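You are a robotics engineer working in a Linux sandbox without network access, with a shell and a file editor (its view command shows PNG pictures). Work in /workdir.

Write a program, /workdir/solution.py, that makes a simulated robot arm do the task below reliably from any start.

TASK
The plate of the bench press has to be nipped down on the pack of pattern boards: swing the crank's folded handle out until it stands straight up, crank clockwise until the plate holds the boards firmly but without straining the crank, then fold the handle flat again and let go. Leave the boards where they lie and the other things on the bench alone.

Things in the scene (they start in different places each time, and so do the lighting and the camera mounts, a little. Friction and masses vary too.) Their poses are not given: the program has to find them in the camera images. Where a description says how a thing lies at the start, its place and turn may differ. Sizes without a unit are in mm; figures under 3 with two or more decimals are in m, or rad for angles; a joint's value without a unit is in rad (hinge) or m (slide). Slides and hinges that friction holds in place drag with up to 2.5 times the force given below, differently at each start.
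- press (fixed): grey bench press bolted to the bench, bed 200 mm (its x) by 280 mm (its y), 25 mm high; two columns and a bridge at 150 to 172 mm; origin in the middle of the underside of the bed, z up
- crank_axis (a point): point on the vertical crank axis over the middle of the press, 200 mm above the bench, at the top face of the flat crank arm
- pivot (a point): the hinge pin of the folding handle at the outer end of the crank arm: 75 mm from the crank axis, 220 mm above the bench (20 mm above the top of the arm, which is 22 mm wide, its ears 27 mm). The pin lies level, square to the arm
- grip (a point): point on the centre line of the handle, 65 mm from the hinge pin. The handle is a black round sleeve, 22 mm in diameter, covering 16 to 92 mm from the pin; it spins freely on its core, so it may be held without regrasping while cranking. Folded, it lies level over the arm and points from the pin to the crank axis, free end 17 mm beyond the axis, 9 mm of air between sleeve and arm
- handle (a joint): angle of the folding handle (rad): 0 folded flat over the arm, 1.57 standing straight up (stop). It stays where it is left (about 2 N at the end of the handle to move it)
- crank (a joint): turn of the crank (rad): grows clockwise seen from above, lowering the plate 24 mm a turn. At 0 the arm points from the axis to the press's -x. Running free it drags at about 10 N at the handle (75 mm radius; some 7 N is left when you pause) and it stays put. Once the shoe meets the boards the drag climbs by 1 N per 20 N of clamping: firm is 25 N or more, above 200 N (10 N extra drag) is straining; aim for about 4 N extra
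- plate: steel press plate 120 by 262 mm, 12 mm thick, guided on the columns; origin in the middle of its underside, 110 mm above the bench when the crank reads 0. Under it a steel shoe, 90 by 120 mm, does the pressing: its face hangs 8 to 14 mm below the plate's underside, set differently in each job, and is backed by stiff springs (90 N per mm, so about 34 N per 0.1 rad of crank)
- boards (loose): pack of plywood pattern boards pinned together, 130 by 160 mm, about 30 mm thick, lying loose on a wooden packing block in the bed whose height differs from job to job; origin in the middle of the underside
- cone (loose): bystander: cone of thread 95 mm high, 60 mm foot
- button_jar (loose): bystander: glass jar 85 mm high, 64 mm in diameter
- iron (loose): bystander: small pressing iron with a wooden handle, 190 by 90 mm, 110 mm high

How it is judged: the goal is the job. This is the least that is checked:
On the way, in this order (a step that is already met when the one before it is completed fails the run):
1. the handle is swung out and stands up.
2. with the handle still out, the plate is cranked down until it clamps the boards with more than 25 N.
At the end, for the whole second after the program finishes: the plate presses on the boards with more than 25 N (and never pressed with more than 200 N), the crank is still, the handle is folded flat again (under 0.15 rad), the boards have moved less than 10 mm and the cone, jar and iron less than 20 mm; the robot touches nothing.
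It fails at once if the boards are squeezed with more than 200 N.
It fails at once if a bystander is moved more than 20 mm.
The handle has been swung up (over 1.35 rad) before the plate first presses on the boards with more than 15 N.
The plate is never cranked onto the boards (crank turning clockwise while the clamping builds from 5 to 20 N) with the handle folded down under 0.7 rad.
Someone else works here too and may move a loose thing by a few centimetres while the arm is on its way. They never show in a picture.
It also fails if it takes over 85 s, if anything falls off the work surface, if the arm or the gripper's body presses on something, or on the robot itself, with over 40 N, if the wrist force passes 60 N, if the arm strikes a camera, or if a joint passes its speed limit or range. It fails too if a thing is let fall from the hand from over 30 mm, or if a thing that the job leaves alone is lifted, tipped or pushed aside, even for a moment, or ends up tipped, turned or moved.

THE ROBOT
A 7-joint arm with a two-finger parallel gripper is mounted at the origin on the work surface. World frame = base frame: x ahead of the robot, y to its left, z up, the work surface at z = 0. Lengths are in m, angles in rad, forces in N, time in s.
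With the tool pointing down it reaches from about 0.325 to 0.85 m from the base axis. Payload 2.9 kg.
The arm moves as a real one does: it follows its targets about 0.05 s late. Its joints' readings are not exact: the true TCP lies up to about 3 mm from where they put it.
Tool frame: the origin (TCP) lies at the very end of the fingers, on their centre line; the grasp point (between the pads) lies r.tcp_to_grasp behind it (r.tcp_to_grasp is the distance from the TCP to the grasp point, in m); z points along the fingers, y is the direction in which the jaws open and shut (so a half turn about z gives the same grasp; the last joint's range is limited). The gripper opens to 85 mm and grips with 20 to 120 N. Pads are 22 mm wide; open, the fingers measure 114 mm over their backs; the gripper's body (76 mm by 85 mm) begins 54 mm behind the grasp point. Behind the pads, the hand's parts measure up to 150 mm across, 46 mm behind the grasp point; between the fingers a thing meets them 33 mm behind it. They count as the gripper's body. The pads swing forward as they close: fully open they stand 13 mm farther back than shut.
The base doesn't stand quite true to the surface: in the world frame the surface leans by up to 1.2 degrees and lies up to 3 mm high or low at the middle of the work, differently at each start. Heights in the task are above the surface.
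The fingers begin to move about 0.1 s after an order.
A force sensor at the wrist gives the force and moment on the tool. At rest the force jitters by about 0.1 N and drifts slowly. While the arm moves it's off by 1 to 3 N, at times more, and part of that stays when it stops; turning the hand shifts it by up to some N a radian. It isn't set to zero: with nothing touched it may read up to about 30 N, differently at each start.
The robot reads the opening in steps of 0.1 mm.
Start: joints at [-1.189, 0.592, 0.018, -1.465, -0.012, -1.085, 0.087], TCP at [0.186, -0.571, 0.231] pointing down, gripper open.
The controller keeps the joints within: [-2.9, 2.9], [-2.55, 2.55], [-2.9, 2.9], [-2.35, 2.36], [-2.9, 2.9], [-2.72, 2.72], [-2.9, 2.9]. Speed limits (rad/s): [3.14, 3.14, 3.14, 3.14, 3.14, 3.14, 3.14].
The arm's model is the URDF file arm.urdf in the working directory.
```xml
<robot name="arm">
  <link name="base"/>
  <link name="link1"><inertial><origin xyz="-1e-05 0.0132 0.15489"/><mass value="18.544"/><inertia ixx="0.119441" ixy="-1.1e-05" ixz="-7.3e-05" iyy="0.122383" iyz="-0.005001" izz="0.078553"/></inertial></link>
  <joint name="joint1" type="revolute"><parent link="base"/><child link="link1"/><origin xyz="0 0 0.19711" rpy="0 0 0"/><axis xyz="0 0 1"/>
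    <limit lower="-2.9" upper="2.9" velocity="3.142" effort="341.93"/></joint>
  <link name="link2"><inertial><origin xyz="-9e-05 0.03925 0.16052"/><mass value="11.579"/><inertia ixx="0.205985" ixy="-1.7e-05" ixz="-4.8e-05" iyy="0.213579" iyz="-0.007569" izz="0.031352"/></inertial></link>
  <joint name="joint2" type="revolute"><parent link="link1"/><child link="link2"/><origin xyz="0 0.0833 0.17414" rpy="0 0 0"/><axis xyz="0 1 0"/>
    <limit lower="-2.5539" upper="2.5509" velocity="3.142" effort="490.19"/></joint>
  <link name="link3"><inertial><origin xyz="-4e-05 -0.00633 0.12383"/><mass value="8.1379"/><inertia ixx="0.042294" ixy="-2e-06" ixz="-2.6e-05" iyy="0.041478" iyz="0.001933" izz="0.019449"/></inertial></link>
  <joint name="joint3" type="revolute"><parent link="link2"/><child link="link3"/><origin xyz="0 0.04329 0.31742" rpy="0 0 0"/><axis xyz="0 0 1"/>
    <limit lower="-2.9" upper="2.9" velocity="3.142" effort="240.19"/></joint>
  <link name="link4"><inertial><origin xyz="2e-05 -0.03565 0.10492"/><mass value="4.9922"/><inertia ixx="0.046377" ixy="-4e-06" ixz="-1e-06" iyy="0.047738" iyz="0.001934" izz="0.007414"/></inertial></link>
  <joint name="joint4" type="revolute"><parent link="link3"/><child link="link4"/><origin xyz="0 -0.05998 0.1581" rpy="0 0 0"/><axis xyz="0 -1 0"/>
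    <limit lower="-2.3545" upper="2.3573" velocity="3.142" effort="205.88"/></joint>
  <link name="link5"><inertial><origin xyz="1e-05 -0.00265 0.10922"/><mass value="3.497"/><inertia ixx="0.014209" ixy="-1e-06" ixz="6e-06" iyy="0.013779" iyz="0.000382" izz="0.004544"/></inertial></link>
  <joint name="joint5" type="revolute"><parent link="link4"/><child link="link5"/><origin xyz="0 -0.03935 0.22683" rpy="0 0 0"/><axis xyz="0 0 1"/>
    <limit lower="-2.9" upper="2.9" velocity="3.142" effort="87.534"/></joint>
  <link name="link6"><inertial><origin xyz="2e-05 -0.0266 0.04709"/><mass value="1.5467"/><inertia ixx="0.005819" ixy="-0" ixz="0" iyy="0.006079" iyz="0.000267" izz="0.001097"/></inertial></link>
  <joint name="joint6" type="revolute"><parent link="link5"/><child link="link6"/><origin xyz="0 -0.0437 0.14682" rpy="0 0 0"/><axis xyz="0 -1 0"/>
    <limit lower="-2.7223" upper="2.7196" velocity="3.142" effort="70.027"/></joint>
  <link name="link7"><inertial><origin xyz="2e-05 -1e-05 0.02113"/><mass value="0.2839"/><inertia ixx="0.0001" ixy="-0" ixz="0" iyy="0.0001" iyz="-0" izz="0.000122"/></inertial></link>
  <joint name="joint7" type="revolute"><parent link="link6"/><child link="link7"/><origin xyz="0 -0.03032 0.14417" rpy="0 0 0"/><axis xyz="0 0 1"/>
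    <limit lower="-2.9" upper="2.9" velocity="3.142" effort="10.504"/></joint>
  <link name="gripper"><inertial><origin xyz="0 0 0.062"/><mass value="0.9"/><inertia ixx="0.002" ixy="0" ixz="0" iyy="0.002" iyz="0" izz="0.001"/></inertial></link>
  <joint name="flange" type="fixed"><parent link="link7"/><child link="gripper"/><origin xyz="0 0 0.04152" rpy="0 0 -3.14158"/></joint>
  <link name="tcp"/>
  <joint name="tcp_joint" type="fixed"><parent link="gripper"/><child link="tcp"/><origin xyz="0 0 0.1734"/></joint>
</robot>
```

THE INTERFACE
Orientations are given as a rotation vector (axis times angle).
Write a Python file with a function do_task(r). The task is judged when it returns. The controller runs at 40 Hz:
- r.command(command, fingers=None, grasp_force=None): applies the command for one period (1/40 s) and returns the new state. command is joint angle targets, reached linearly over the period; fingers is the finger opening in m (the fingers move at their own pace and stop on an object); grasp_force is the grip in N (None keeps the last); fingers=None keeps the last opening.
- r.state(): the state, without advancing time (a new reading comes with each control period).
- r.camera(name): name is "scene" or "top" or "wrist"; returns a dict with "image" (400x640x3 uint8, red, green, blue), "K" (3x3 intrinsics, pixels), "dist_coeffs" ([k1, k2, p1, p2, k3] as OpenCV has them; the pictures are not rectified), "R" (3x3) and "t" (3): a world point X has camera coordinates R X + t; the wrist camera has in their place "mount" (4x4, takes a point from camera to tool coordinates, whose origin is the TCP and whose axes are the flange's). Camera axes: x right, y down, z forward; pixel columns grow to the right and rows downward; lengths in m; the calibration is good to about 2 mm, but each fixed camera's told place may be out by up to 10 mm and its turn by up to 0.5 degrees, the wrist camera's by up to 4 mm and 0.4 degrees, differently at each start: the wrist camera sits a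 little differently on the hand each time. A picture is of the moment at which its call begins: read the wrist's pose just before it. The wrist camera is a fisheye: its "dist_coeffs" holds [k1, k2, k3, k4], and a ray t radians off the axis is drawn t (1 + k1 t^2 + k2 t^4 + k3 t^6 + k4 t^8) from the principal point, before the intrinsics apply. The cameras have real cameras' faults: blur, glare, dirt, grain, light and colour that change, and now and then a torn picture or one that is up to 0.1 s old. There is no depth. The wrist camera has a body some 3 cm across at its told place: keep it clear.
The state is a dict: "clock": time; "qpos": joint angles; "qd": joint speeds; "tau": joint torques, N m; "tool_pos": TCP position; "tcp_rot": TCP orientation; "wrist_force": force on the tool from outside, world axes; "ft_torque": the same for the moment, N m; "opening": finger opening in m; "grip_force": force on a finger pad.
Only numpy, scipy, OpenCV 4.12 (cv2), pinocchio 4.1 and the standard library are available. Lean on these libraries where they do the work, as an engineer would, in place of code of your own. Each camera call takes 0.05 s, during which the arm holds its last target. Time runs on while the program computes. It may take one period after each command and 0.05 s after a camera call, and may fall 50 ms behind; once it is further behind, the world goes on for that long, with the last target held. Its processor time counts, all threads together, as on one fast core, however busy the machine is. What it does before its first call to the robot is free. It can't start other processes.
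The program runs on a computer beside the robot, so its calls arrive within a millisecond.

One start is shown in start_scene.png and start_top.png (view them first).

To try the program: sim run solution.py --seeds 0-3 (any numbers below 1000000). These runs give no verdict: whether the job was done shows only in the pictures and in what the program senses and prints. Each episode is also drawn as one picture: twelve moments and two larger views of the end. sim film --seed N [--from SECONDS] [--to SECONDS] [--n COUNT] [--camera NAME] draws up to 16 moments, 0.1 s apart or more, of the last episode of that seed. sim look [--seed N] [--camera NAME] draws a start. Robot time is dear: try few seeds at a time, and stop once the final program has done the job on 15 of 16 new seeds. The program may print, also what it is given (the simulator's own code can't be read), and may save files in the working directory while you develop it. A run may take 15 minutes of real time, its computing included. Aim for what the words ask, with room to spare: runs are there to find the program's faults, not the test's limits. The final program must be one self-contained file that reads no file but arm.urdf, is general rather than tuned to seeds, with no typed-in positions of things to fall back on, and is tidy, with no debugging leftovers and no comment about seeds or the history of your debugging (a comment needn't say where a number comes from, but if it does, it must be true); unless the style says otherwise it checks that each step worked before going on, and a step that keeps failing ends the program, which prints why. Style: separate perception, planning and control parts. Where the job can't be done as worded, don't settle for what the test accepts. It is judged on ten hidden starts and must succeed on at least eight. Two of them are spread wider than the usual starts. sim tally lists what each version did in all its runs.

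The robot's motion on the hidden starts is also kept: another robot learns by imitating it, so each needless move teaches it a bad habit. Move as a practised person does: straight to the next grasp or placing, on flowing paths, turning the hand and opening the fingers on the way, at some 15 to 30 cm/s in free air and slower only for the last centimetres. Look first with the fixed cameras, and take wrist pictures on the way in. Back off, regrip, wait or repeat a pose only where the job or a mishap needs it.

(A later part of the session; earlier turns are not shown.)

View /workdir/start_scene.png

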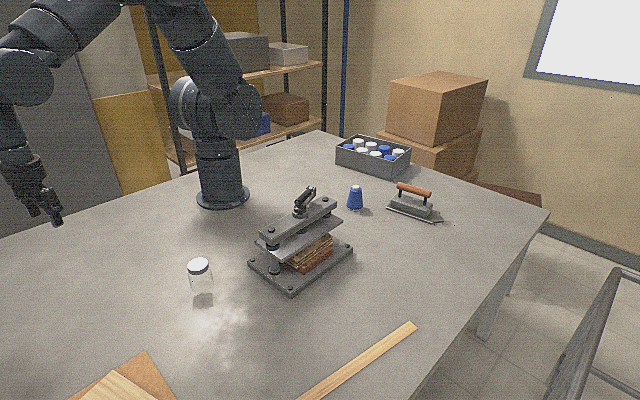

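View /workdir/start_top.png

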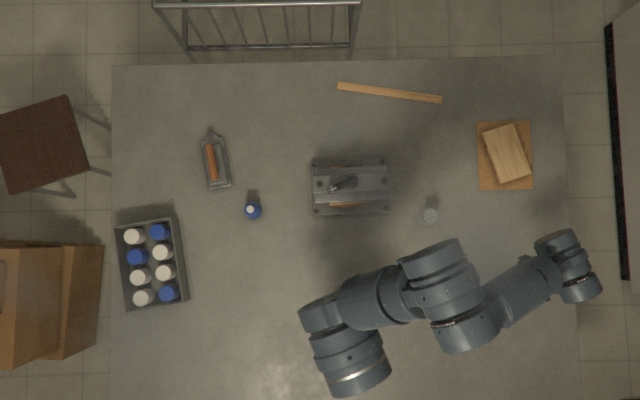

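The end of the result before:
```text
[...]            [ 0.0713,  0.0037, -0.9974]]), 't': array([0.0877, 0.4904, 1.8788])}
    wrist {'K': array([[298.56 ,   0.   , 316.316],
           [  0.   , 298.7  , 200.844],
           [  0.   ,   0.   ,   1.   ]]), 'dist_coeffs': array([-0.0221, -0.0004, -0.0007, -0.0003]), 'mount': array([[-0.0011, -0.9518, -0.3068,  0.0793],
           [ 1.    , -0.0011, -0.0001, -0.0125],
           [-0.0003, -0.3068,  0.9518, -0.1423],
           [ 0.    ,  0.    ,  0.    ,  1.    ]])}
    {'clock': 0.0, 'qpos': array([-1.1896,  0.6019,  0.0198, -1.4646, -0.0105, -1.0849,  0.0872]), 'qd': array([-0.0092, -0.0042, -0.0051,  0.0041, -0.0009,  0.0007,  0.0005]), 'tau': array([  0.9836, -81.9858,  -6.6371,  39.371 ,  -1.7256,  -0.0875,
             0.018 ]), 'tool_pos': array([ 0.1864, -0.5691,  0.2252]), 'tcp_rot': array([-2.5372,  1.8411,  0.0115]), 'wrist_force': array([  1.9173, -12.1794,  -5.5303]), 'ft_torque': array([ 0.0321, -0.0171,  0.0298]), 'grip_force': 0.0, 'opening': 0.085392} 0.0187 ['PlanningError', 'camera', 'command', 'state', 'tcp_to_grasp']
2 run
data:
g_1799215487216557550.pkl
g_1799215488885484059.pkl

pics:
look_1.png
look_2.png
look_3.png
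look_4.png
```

```bash
cd /workdir; cat > dev/v.py <<'E'
import pickle,glob,cv2,numpy as np
rows=[]
for f,c in zip(sorted(glob.glob('data/g_*')),[((300,240),(350,185)),((370,215),(290,170))]):
    d=pickle.load(open(f,'rb'));row=[]
    for n,(x,y) in zip(('scene','top'),c):
        im=d[n][0]['image'][y-65:y+65,x-80:x+80,::-1]
        row.append(cv2.resize(im,None,fx=5,fy=5,interpolation=cv2.INTER_CUBIC))
    rows.append(np.hstack(row))
cv2.imwrite('pics/v.png',np.vstack(rows))
E
python3 dev/v.py
```

View /workdir/pics/v.png

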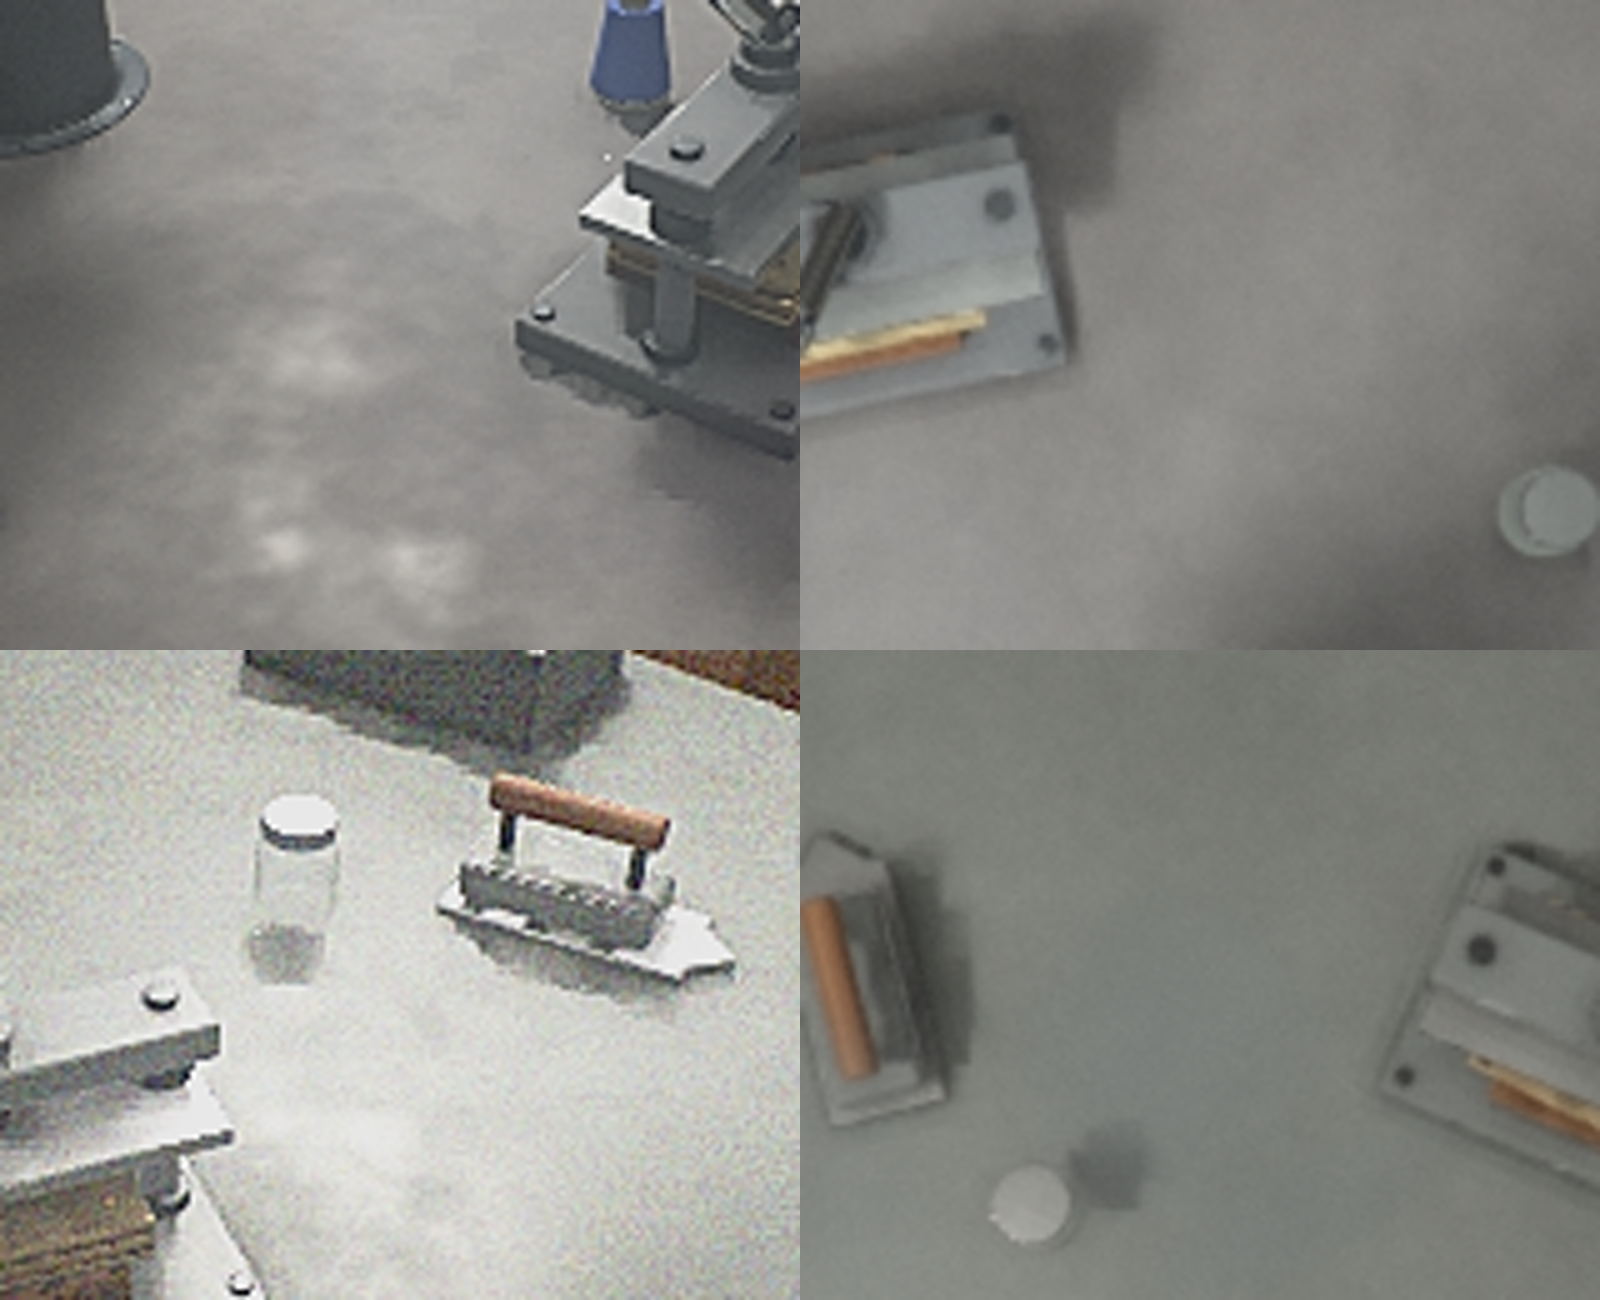

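```bash
cd /workdir; mkdir -p looks; for s in $(seq 0 23); do for c in top scene; do p=$(sim look --seed $s --camera $c | awk '{print $2}'); mv $p looks/${c}_$s.png; done; done; python3 - <<'E'
import cv2,numpy as np
ims=[cv2.resize(cv2.imread(f'looks/top_{s}.png')[90:270,220:460],None,fx=1.6,fy=1.6,interpolation=cv2.INTER_CUBIC) for s in range(24)]
cv2.imwrite('pics/v.png',np.vstack([np.hstack(ims[i:i+4]) for i in range(0,24,4)]))
E
```

View /workdir/pics/v.png

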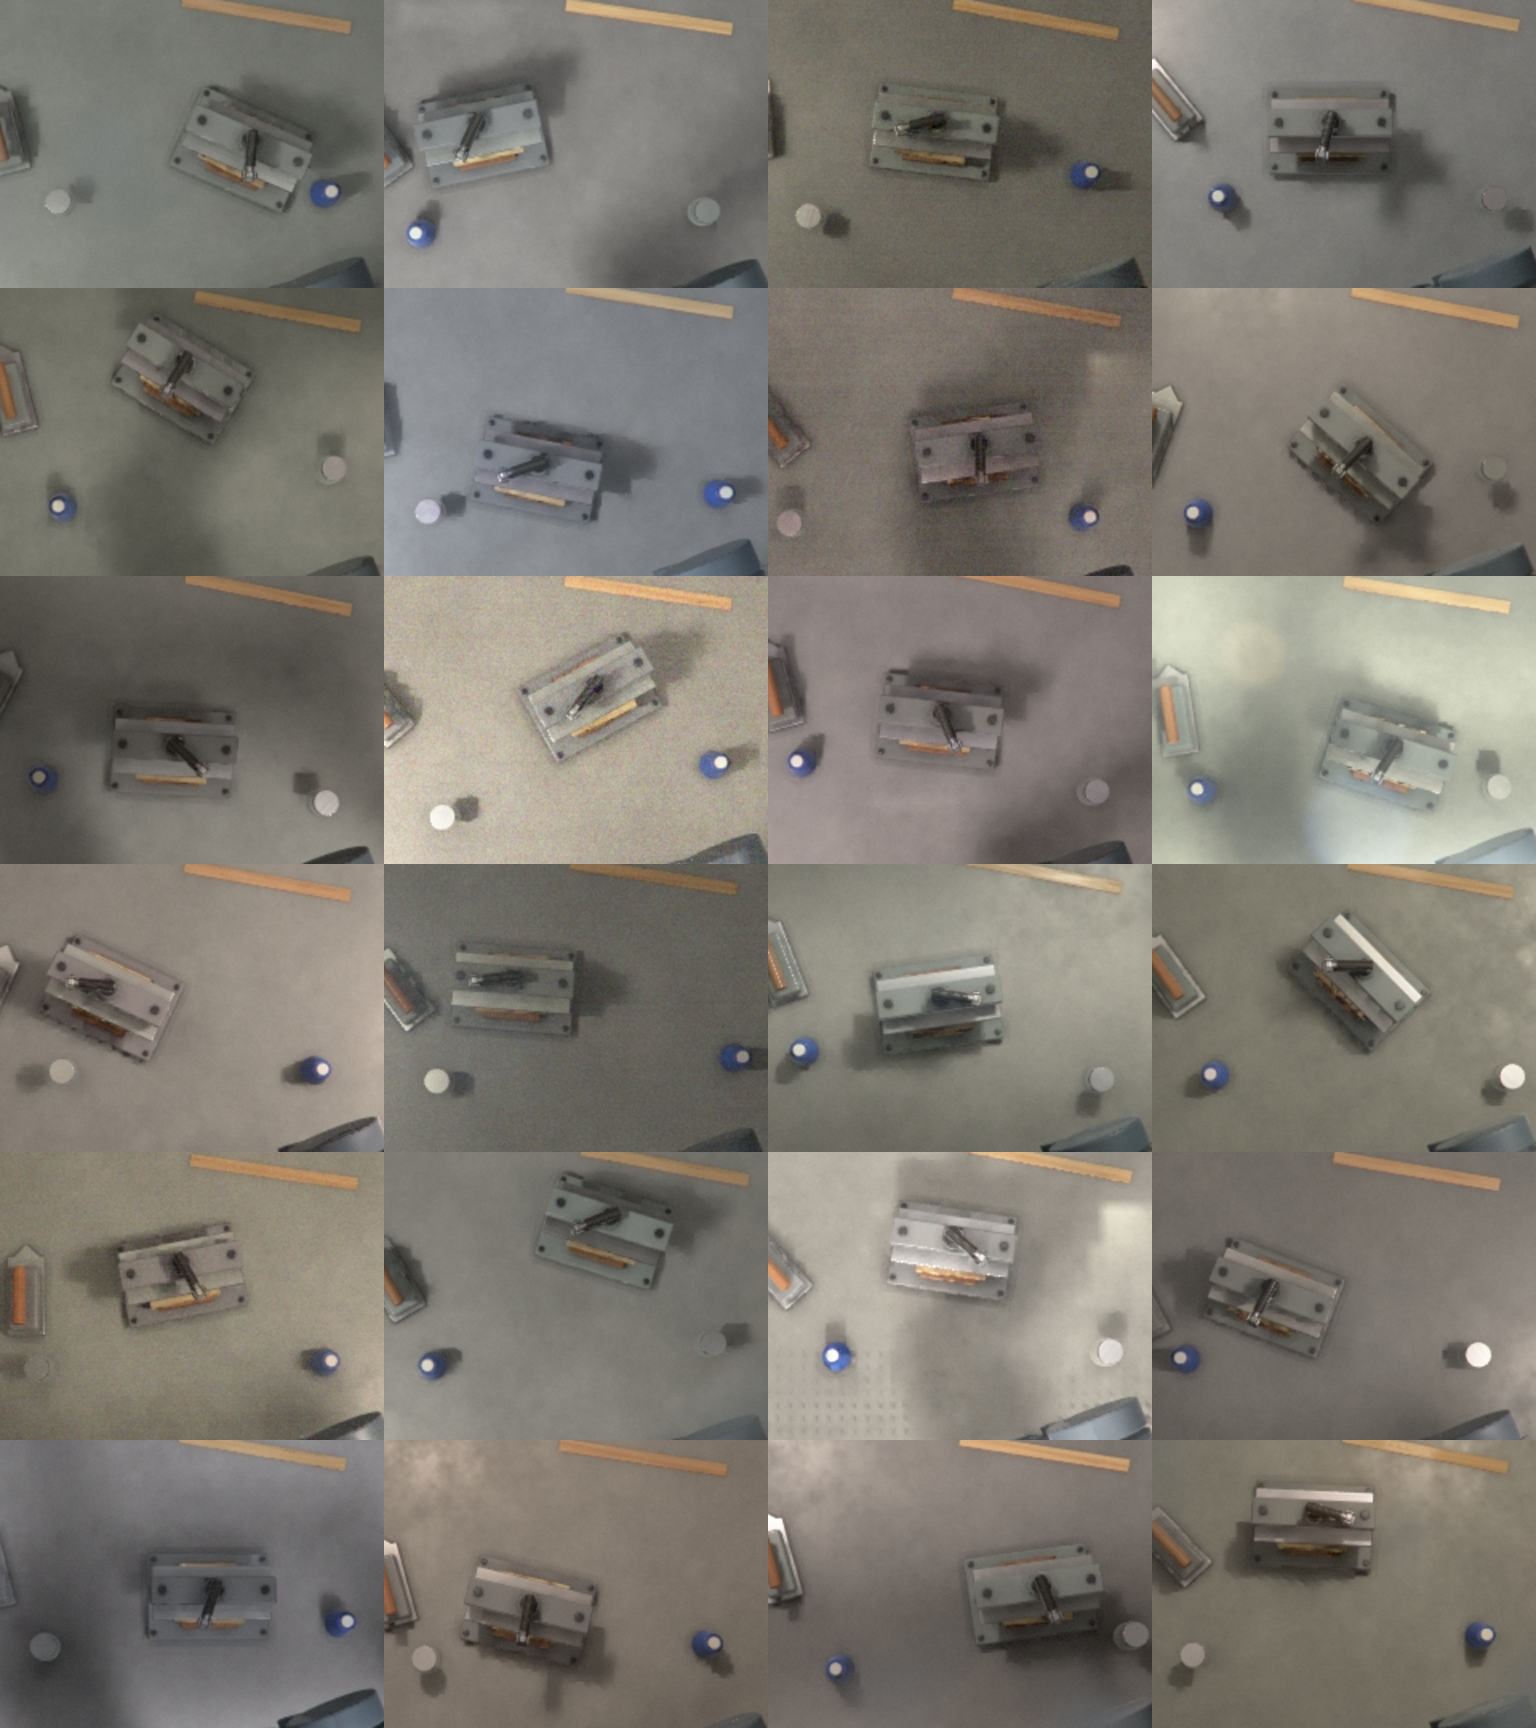

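```bash
cd /workdir; cat > dev/v.py <<'E'
import pickle,glob,cv2,numpy as np
rows=[]
for f in sorted(glob.glob('data/g_*')):
    d=pickle.load(open(f,'rb'));row=[]
    c=d['top'][0]
    for z in (0.028,0.175):
        u,v=np.meshgrid(np.arange(800),np.arange(500))
        X=np.stack([0.8-v*.001,0.4-u*.001,z+0*u],-1).reshape(-1,3)
        p=cv2.projectPoints(X,cv2.Rodrigues(c['R'])[0],c['t'],c['K'],c['dist_coeffs'])[0].reshape(500,800,2).astype('f4')
        row.append(cv2.remap(c['image'][...,::-1],p,None,cv2.INTER_CUBIC))
    rows.append(np.hstack(row))
cv2.imwrite('pics/v.png',np.vstack(rows))
E
python3 dev/v.py
```

View /workdir/pics/v.png

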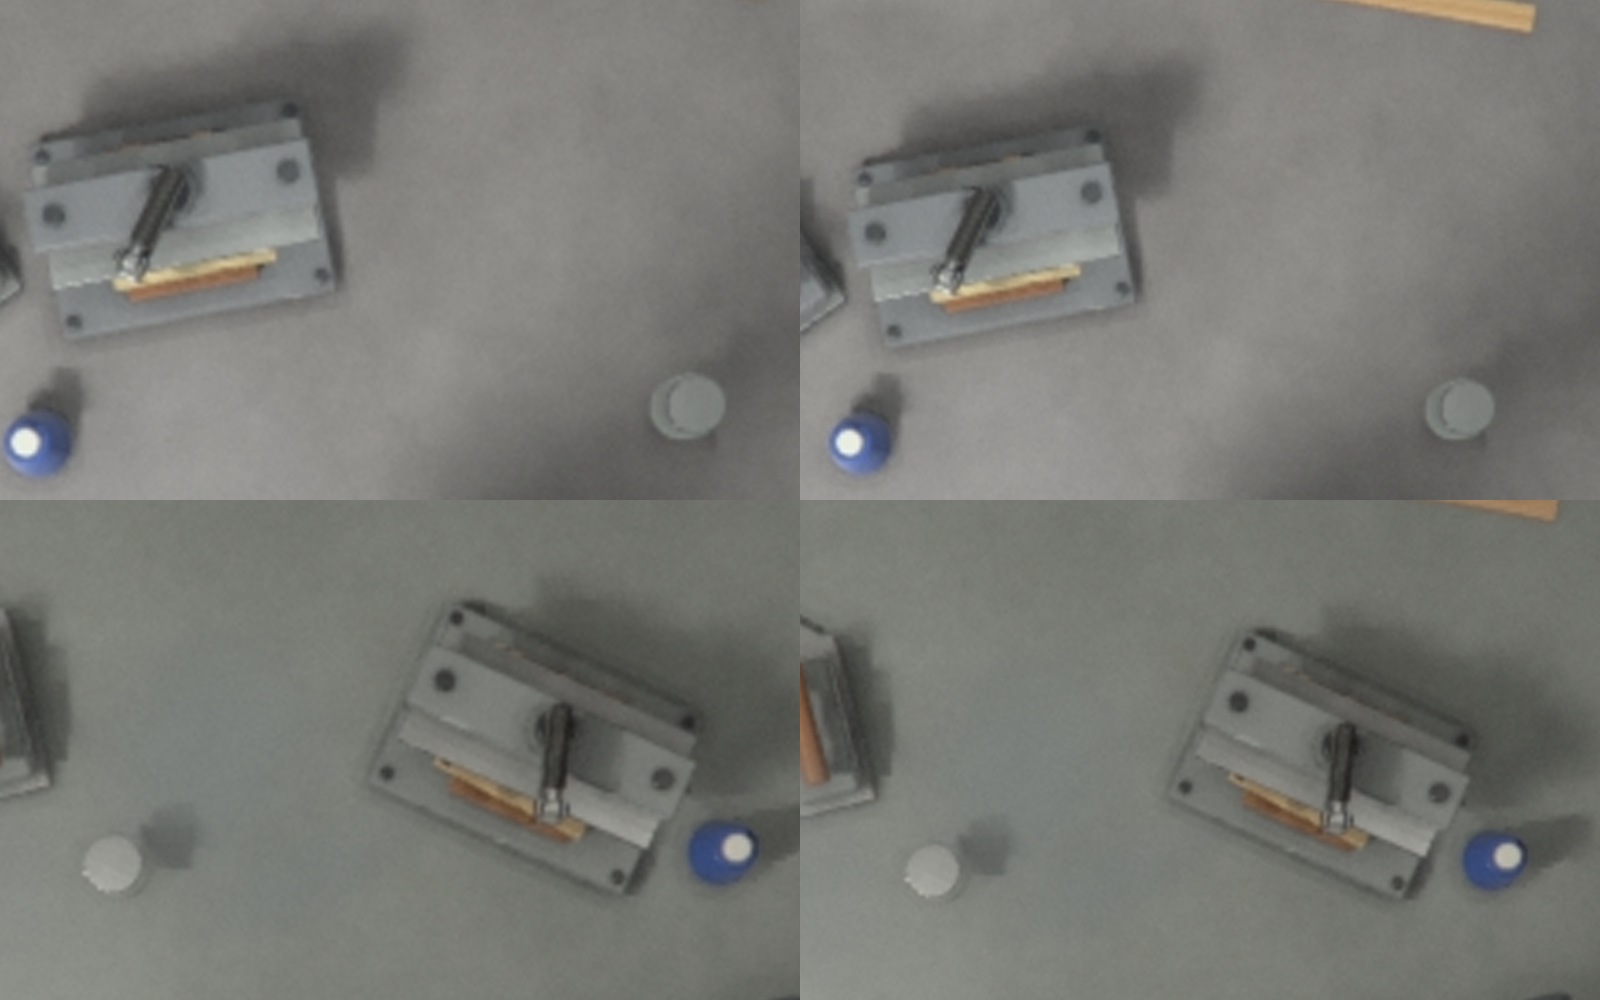

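```bash
cd /workdir; for s in $(seq 24 71); do p=$(sim look --seed $s --camera top | awk '{print $2}'); mv $p looks/top_$s.png; done
cat > dev/coarse.py <<'E'
import cv2, numpy as np
BRIDGE_BOLTS=np.array([[0,.110],[0,-.110]]); BED_BOLTS=np.array([[x,y] for x in(-.084,.084) for y in(-.126,.126)])
def rot2(a): return np.array([[np.cos(a),-np.sin(a)],[np.sin(a),np.cos(a)]])
def project(c,X):
    P=X@c['R'].T+c['t']; xy=P[...,:2]/P[...,2:]; r2=(xy**2).sum(-1,keepdims=True)
    xy=xy*(1+c['dist_coeffs'][0]*r2); return (xy*c['K'][[0,1],[0,1]]+c['K'][:2,2]).astype('f4')
def coarse(c):
    g=np.log(cv2.cvtColor(c['image'],cv2.COLOR_RGB2GRAY).astype('f4')+10)
    cell=.003
    xs=np.arange(.15,1.05,cell); ys=np.arange(-.65,.65,cell)
    X,Y=np.meshgrid(xs,ys,indexing='ij')
    plan=lambda z: cv2.remap(g,project(c,np.stack([X,Y,0*X+z],-1)),None,cv2.INTER_LINEAR,borderMode=cv2.BORDER_REPLICATE)
    sh=lambda m,d: np.roll(m,tuple(-np.rint(d/cell).astype(int)),(0,1))
    def spots(z,rad):
        m=cv2.GaussianBlur(plan(z),(0,0),.45*rad/cell)
        ring=np.sort([sh(m,1.7*rad*rot2(a)[:,0]) for a in np.arange(8)*np.pi/4],axis=0)
        s=ring[1:3].mean(0)-m
        return cv2.GaussianBlur(cv2.dilate(np.sqrt(np.clip(s,0,.2)/.2),np.ones((2,2))),(0,0),.8) if 0 else cv2.GaussianBlur(np.sqrt(np.clip(s,0,.2)/.2),(0,0),.8)
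    hi,lo=spots(.176,.010),spots(.029,.0075)
    top=plan(.21)
    hub=np.clip((cv2.GaussianBlur(top,(0,0),.03/cell)-cv2.GaussianBlur(top,(0,0),.008/cell))/.2,0,1)
    best=(-1,); allb=0*hub
    for yaw in np.radians(np.arange(-90,90,2)):
        R=rot2(yaw)
        s=hub+1.5*sum(sh(hi,R@b) for b in BRIDGE_BOLTS)+sum(sh(lo,R@b) for b in BED_BOLTS)
        allb=np.maximum(allb,s)
        i=np.unravel_index(s.argmax(),s.shape)
        if s[i]>best[0]: best=(s[i],np.array([X[i],Y[i]]),yaw)
    sc,xy,yaw=best
    second=allb[np.hypot(X-xy[0],Y-xy[1])>.03].max()
    a=np.radians(np.arange(0,360,2))[:,None]; rr=np.linspace(.02,.058,12)
    def line(o):
        P=np.stack([xy[0]+rr*np.cos(a)-o*np.sin(a),xy[1]+rr*np.sin(a)+o*np.cos(a),0*a*rr+.22],-1)
        return cv2.remap(g,project(c,P),None,cv2.INTER_LINEAR).mean(1)
    d=(line(.018)+line(-.018))/2-np.mean([line(o) for o in(-.008,-.004,0,.004,.008)],0)
    k=d.argmax()
    return sc,second,xy,yaw,a[k,0],d[k],np.roll(d,-k)[15:-15].max()
if __name__=='__main__':
    import pickle,glob,time
    c=pickle.load(open(sorted(glob.glob('data/g_*'))[0],'rb'))['top'][0]; ims=[]
    for s in range(72):
        im=cv2.imread(f'looks/top_{s}.png'); c['image']=im[...,::-1].copy(); t=time.process_time()
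        o=coarse(c); print(s,np.round(np.hstack(o),2),round(time.process_time()-t,2))
        xy,a=o[2],o[4]
        p=project(c,np.array([[*xy,.22],[*(xy+.075*rot2(a)[:,0]),.22]]))
        x,y=p[0].astype(int); cr=cv2.resize(im[y-42:y+42,x-42:x+42],None,fx=2,fy=2)
        for q in p: cv2.circle(cr,tuple(((q-[x-42,y-42]+.5)*2).astype(int).tolist()),2,(0,0,255),-1)
        ims.append(cr)
    cv2.imwrite('pics/v.png',np.vstack([np.hstack(ims[i:i+9]) for i in range(0,72,9)]))
E
python3 dev/coarse.py
```

View /workdir/pics/v.png

```text
0 [ 7.24  4.51  0.54 -0.12 -0.42  3.04  0.44  0.09] 0.11
1 [6.99 4.24 0.59 0.22 0.17 2.72 0.48 0.12] 0.12
2 [ 7.45  4.02  0.59  0.06 -0.14  1.92  0.46  0.34] 0.13
3 [ 7.56  4.    0.59  0.03 -0.03  3.11  0.28  0.15] 0.12
4 [ 7.38  3.83  0.68  0.02 -0.56  2.51  0.39  0.12] 0.12
5 [ 7.33  4.04  0.47  0.09 -0.21  1.88  0.48  0.14] 0.13
6 [ 7.32  3.94  0.51 -0.03  0.14  3.14  0.57  0.11] 0.11
7 [ 7.26  4.26  0.5  -0.03 -0.73  2.3   0.29  0.15] 0.12
8 [ 7.79  3.98  0.48  0.05 -0.07  4.01  0.61  0.15] 0.14
9 [ 7.67  3.91  0.61 -0.03  0.49  2.48  0.4   0.19] 0.12
10 [ 7.23  4.16  0.56  0.05 -0.14  3.56  0.32  0.09] 0.14
11 [ 6.78  3.47  0.47 -0.1  -0.31  2.48  0.35  0.12] 0.14
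12 [ 7.61  4.98  0.59  0.19 -0.45  1.47  0.49  0.09] 0.14
13 [ 6.89  3.95  0.61  0.15 -0.1   1.75  0.37  0.27] 0.13
14 [6.83 4.95 0.57 0.05 0.1  4.4  0.34 0.22] 0.12
15 [ 6.22  4.03  0.62 -0.03 -0.84  1.54  0.41  0.22] 0.13
16 [7.59 4.18 0.61 0.03 0.17 3.56 0.54 0.3 ] 0.12
17 [ 7.64  4.39  0.71 -0.07 -0.31  1.99  0.54  0.13] 0.14
18 [ 7.36  3.89  0.67  0.02 -0.17  4.01  0.37  0.09] 0.15
19 [ 6.92  4.51  0.56  0.16 -0.38  2.65  0.29  0.14] 0.12
20 [ 7.29  4.37  0.53 -0.03 -0.03  2.9   0.59  0.12] 0.11
21 [ 6.71  4.09  0.5   0.11 -0.24  3.67  0.29  0.25] 0.12
22 [ 6.96  4.75  0.53 -0.16  0.1   3.63  0.34  0.13] 0.12
23 [ 5.39  4.28  0.7   0.07 -0.07  4.15  0.3   0.23] 0.14
24 [ 7.6   4.07  0.56 -0.07  0.17  3.    0.3   0.13] 0.13
25 [ 6.91  4.02  0.61 -0.05  0.17  2.65  0.2   0.1 ] 0.16
26 [ 7.25  4.14  0.53 -0.15  0.07  4.08  0.32  0.1 ] 0.12
27 [ 7.33  4.    0.56  0.06 -0.38  2.51  0.3   0.28] 0.14
28 [ 7.33  4.49  0.47  0.05 -0.77  1.64  0.43  0.1 ] 0.12
29 [ 6.45  4.88  0.54  0.05 -0.45  1.33  0.32  0.21] 0.12
30 [ 7.03  5.22  0.51 -0.   -0.07  4.01  0.41  0.28] 0.14
31 [ 7.09  4.38  0.53 -0.17 -0.31  1.08  0.34  0.13] 0.12
32 [ 7.17  3.8   0.58 -0.07  0.    1.95  0.38  0.27] 0.13
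33 [ 6.88  4.63  0.52 -0.03 -0.31  3.07  0.51  0.11] 0.12
34 [7.29 4.72 0.5  0.12 0.14 2.65 0.26 0.13] 0.12
35 [7.13 3.88 0.46 0.06 0.38 4.19 0.37 0.09] 0.12
36 [ 5.83  3.9   0.61 -0.04 -0.1   3.74  0.18  0.12] 0.12
37 [ 7.45  3.98  0.54 -0.08 -0.21  4.36  0.41  0.09] 0.12
38 [ 7.13  4.25  0.52 -0.15 -0.28  2.62  0.43  0.1 ] 0.14
39 [ 5.23  4.41  0.53 -0.03 -0.07  2.23  0.23  0.16] 0.12
40 [ 7.35  3.82  0.57 -0.   -0.63  2.72  0.45  0.16] 0.14
41 [4.77 3.59 0.68 0.19 0.07 5.1  0.17 0.15] 0.16
42 [ 5.82  4.49  0.71 -0.03 -0.03  3.74  0.32  0.27] 0.16
43 [ 7.34  4.23  0.58 -0.2   0.07  4.54  0.41  0.08] 0.16
44 [ 7.52  4.14  0.48 -0.11  0.66  4.4   0.25  0.07] 0.16
45 [6.67 4.07 0.5  0.06 0.52 3.91 0.41 0.1 ] 0.16
46 [ 7.05  3.9   0.71 -0.05  0.56  3.74  0.37  0.1 ] 0.14
47 [ 6.85  3.9   0.54  0.05 -0.07  2.06  0.36  0.21] 0.12
48 [6.62 4.11 0.66 0.12 0.59 3.42 0.34 0.24] 0.14
49 [ 7.22  5.09  0.56 -0.08 -0.31  2.79  0.39  0.14] 0.13
50 [6.72 4.   0.5  0.12 0.63 4.54 0.59 0.16] 0.12
51 [ 6.98  4.08  0.55 -0.01 -0.14  3.46  0.32  0.12] 0.12
52 [ 7.51  4.31  0.52  0.   -0.56  3.53  0.51  0.18] 0.13
53 [7.46 3.98 0.65 0.08 0.77 3.04 0.33 0.09] 0.13
54 [ 7.4   3.94  0.59 -0.06 -0.42  2.41  0.41  0.09] 0.14
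55 [ 7.16  4.47  0.56  0.18 -0.28  2.65  0.56  0.14] 0.16
56 [ 7.22  4.15  0.56 -0.07  0.59  3.11  0.57  0.18] 0.16
57 [7.23 4.73 0.65 0.1  0.03 2.65 0.52 0.1 ] 0.15
58 [ 7.26  4.14  0.44  0.03 -0.45  1.64  0.36  0.09] 0.16
59 [ 5.93  3.45  0.68 -0.02 -0.49  3.7   0.22  0.04] 0.15
60 [ 5.88  4.69  0.46 -0.15 -0.03  1.99  0.37  0.16] 0.15
61 [ 5.36  3.89  0.65  0.02 -0.21  1.99  0.35  0.21] 0.15
62 [ 7.67  3.98  0.55 -0.   -0.03  3.    0.38  0.09] 0.15
63 [6.81 4.18 0.57 0.17 0.1  4.47 0.36 0.09] 0.15
64 [5.99 3.91 0.61 0.01 0.17 4.75 0.1  0.04] 0.14
65 [ 7.07  4.56  0.65 -0.07 -0.21  2.97  0.31  0.19] 0.13
66 [7.21 4.15 0.71 0.11 0.45 2.37 0.32 0.07] 0.12
67 [ 7.12  3.8   0.63 -0.14 -0.56  2.48  0.52  0.08] 0.12
68 [6.48 4.81 0.56 0.16 0.49 4.89 0.35 0.18] 0.14
69 [7.11 4.39 0.64 0.12 0.31 3.94 0.45 0.17] 0.12
70 [7.06 4.9  0.47 0.19 0.49 2.83 0.36 0.08] 0.11
71 [7.33 4.19 0.58 0.01 0.17 3.39 0.26 0.2 ] 0.12
```

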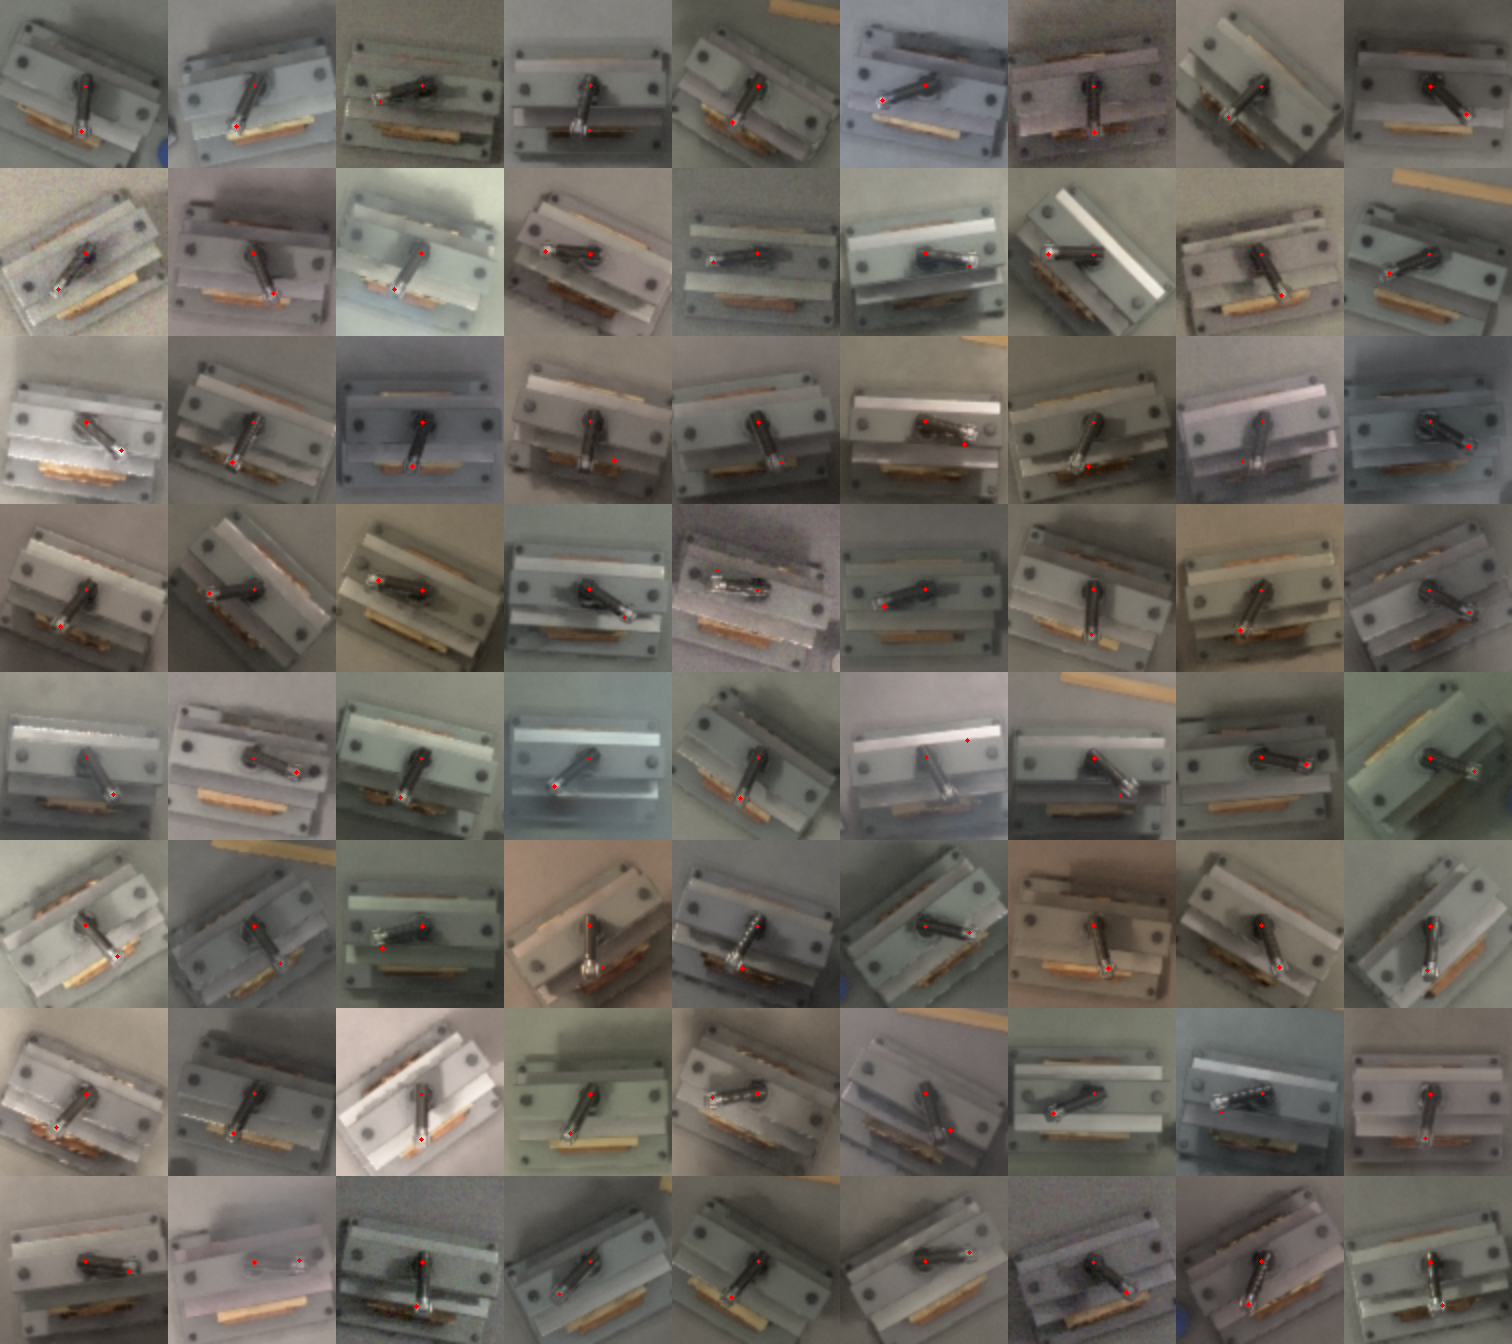

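```bash
cd /workdir; python3 - <<'E'
src=open('dev/coarse.py').read().split("if __name__")[0]
src+='''
import pinocchio as pin, pickle, time
M=pin.buildModelFromUrdf('arm.urdf'); D=M.createData(); F=M.getFrameId('tcp')
def down(y): return np.array([[np.cos(y),np.sin(y),0],[np.sin(y),-np.cos(y),0],[0,0,-1.]])
def ik(q,p,R):
    q=q.copy()
    for _ in range(4):
        J=pin.computeFrameJacobian(M,D,q,F,pin.LOCAL_WORLD_ALIGNED); pin.framesForwardKinematics(M,D,q); T=D.oMf[F]
        e=np.r_[p-T.translation,pin.log3(R@T.rotation.T)]; i=[0,1,3,4,5,6]
        q[i]+=np.linalg.solve(J[:,i],e)
    return q
def do_task(r):
    L=[];V=[]; top=r.camera('top'); scene=r.camera('scene'); o=coarse(top); print(o)
    xy,a=o[2],o[4]; s=r.state(); S={'q':s['qpos'].copy()}
    R=pin.exp3(s['tcp_rot']); S['x']=np.r_[s['tool_pos'],np.arctan2(R[1,0],R[0,0])]
    def go(x,tag,f=None):
        S['q']=ik(S['q'],x[:3],down(x[3])); S['x']=x; s=r.command(S['q'],f); s['cmd']=x; s['qc']=S['q']; s['tag']=tag; L.append(s)
    def pic(tag):
        s=r.state(); V.append((tag,s,r.camera('wrist')))
    def mv(x,T,f=None):
        x0=S['x']; n=int(T*40)
        for i in range(1,n+1):
            u=i/n; go(x0+(x-x0)*u**3*(10-15*u+6*u*u),'mv',f)
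        for i in range(8): go(x,'hold')
        pic('still')
    y=a-np.pi
    mv(np.r_[xy,.36,y],3.2); mv(np.r_[xy,.30,y],.7,.05); mv(np.r_[xy,.26,y],.6)
    mv(np.r_[xy,.28,y+1.5],1.4); mv(np.r_[xy,.28,y-1.5 ],2.2)
    mv(np.r_[xy+.075*rot2(a)[:,0],.28,y],1.4)
    th=a
    for i in range(200):
        th-=min(1,i/20,(200-i)/10)*1.5/40; go(np.r_[xy+.075*rot2(th)[:,0],.28,y],'circ')
    pickle.dump(dict(L=L,V=V,top=top,scene=scene,o=o),open('/workdir/data/w_%.3f_%.3f.pkl'%tuple(xy),'wb'))
'''
open('dev/wr.py','w').write(src)
E
sim run dev/wr.py --seeds 2-3; python3 - <<'E'
import pickle,glob,cv2,numpy as np
ims=[]
for f in sorted(glob.glob('data/w_*')):
    d=pickle.load(open(f,'rb')); ims+=[v[2]['image'][...,::-1] for v in d['V']]
cv2.imwrite('pics/v.png',np.vstack([np.hstack(ims[i:i+3]) for i in range(0,12,3)]))
E
```

View /workdir/pics/v.png

```text
seed 2: ran (17.53 s, 0.13 s of it while the program computed)
  peaks (forces smoothed over 0.04 s; joint_speed as a share of its limit): {'wrist_N': 1.67, 'joint_speed': 0.81}
  printed:
    (np.float32(7.3233247), np.float32(4.1140776), array([0.603, 0.04 ]), np.float64(-0.10471975511965978), np.float64(1.9547687622336491), np.float32(0.47112966), np.float32(0.3150382))
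seed 3: ran (17.47 s, 0.07 s of it while the program computed)
  peaks (forces smoothed over 0.04 s; joint_speed as a share of its limit): {'wrist_N': 2.03, 'joint_speed': 0.81}
  printed:
    (np.float32(7.683206), np.float32(4.50589), array([0.573, 0.034]), np.float64(0.03490658503988659), np.float64(3.141592653589793), np.float32(0.27055264), np.float32(0.15849638))
seed 2 drawn, picture: /workdir/pics/film_4_2.png
seed 3 drawn, picture: /workdir/pics/film_4_3.png
2 run
```

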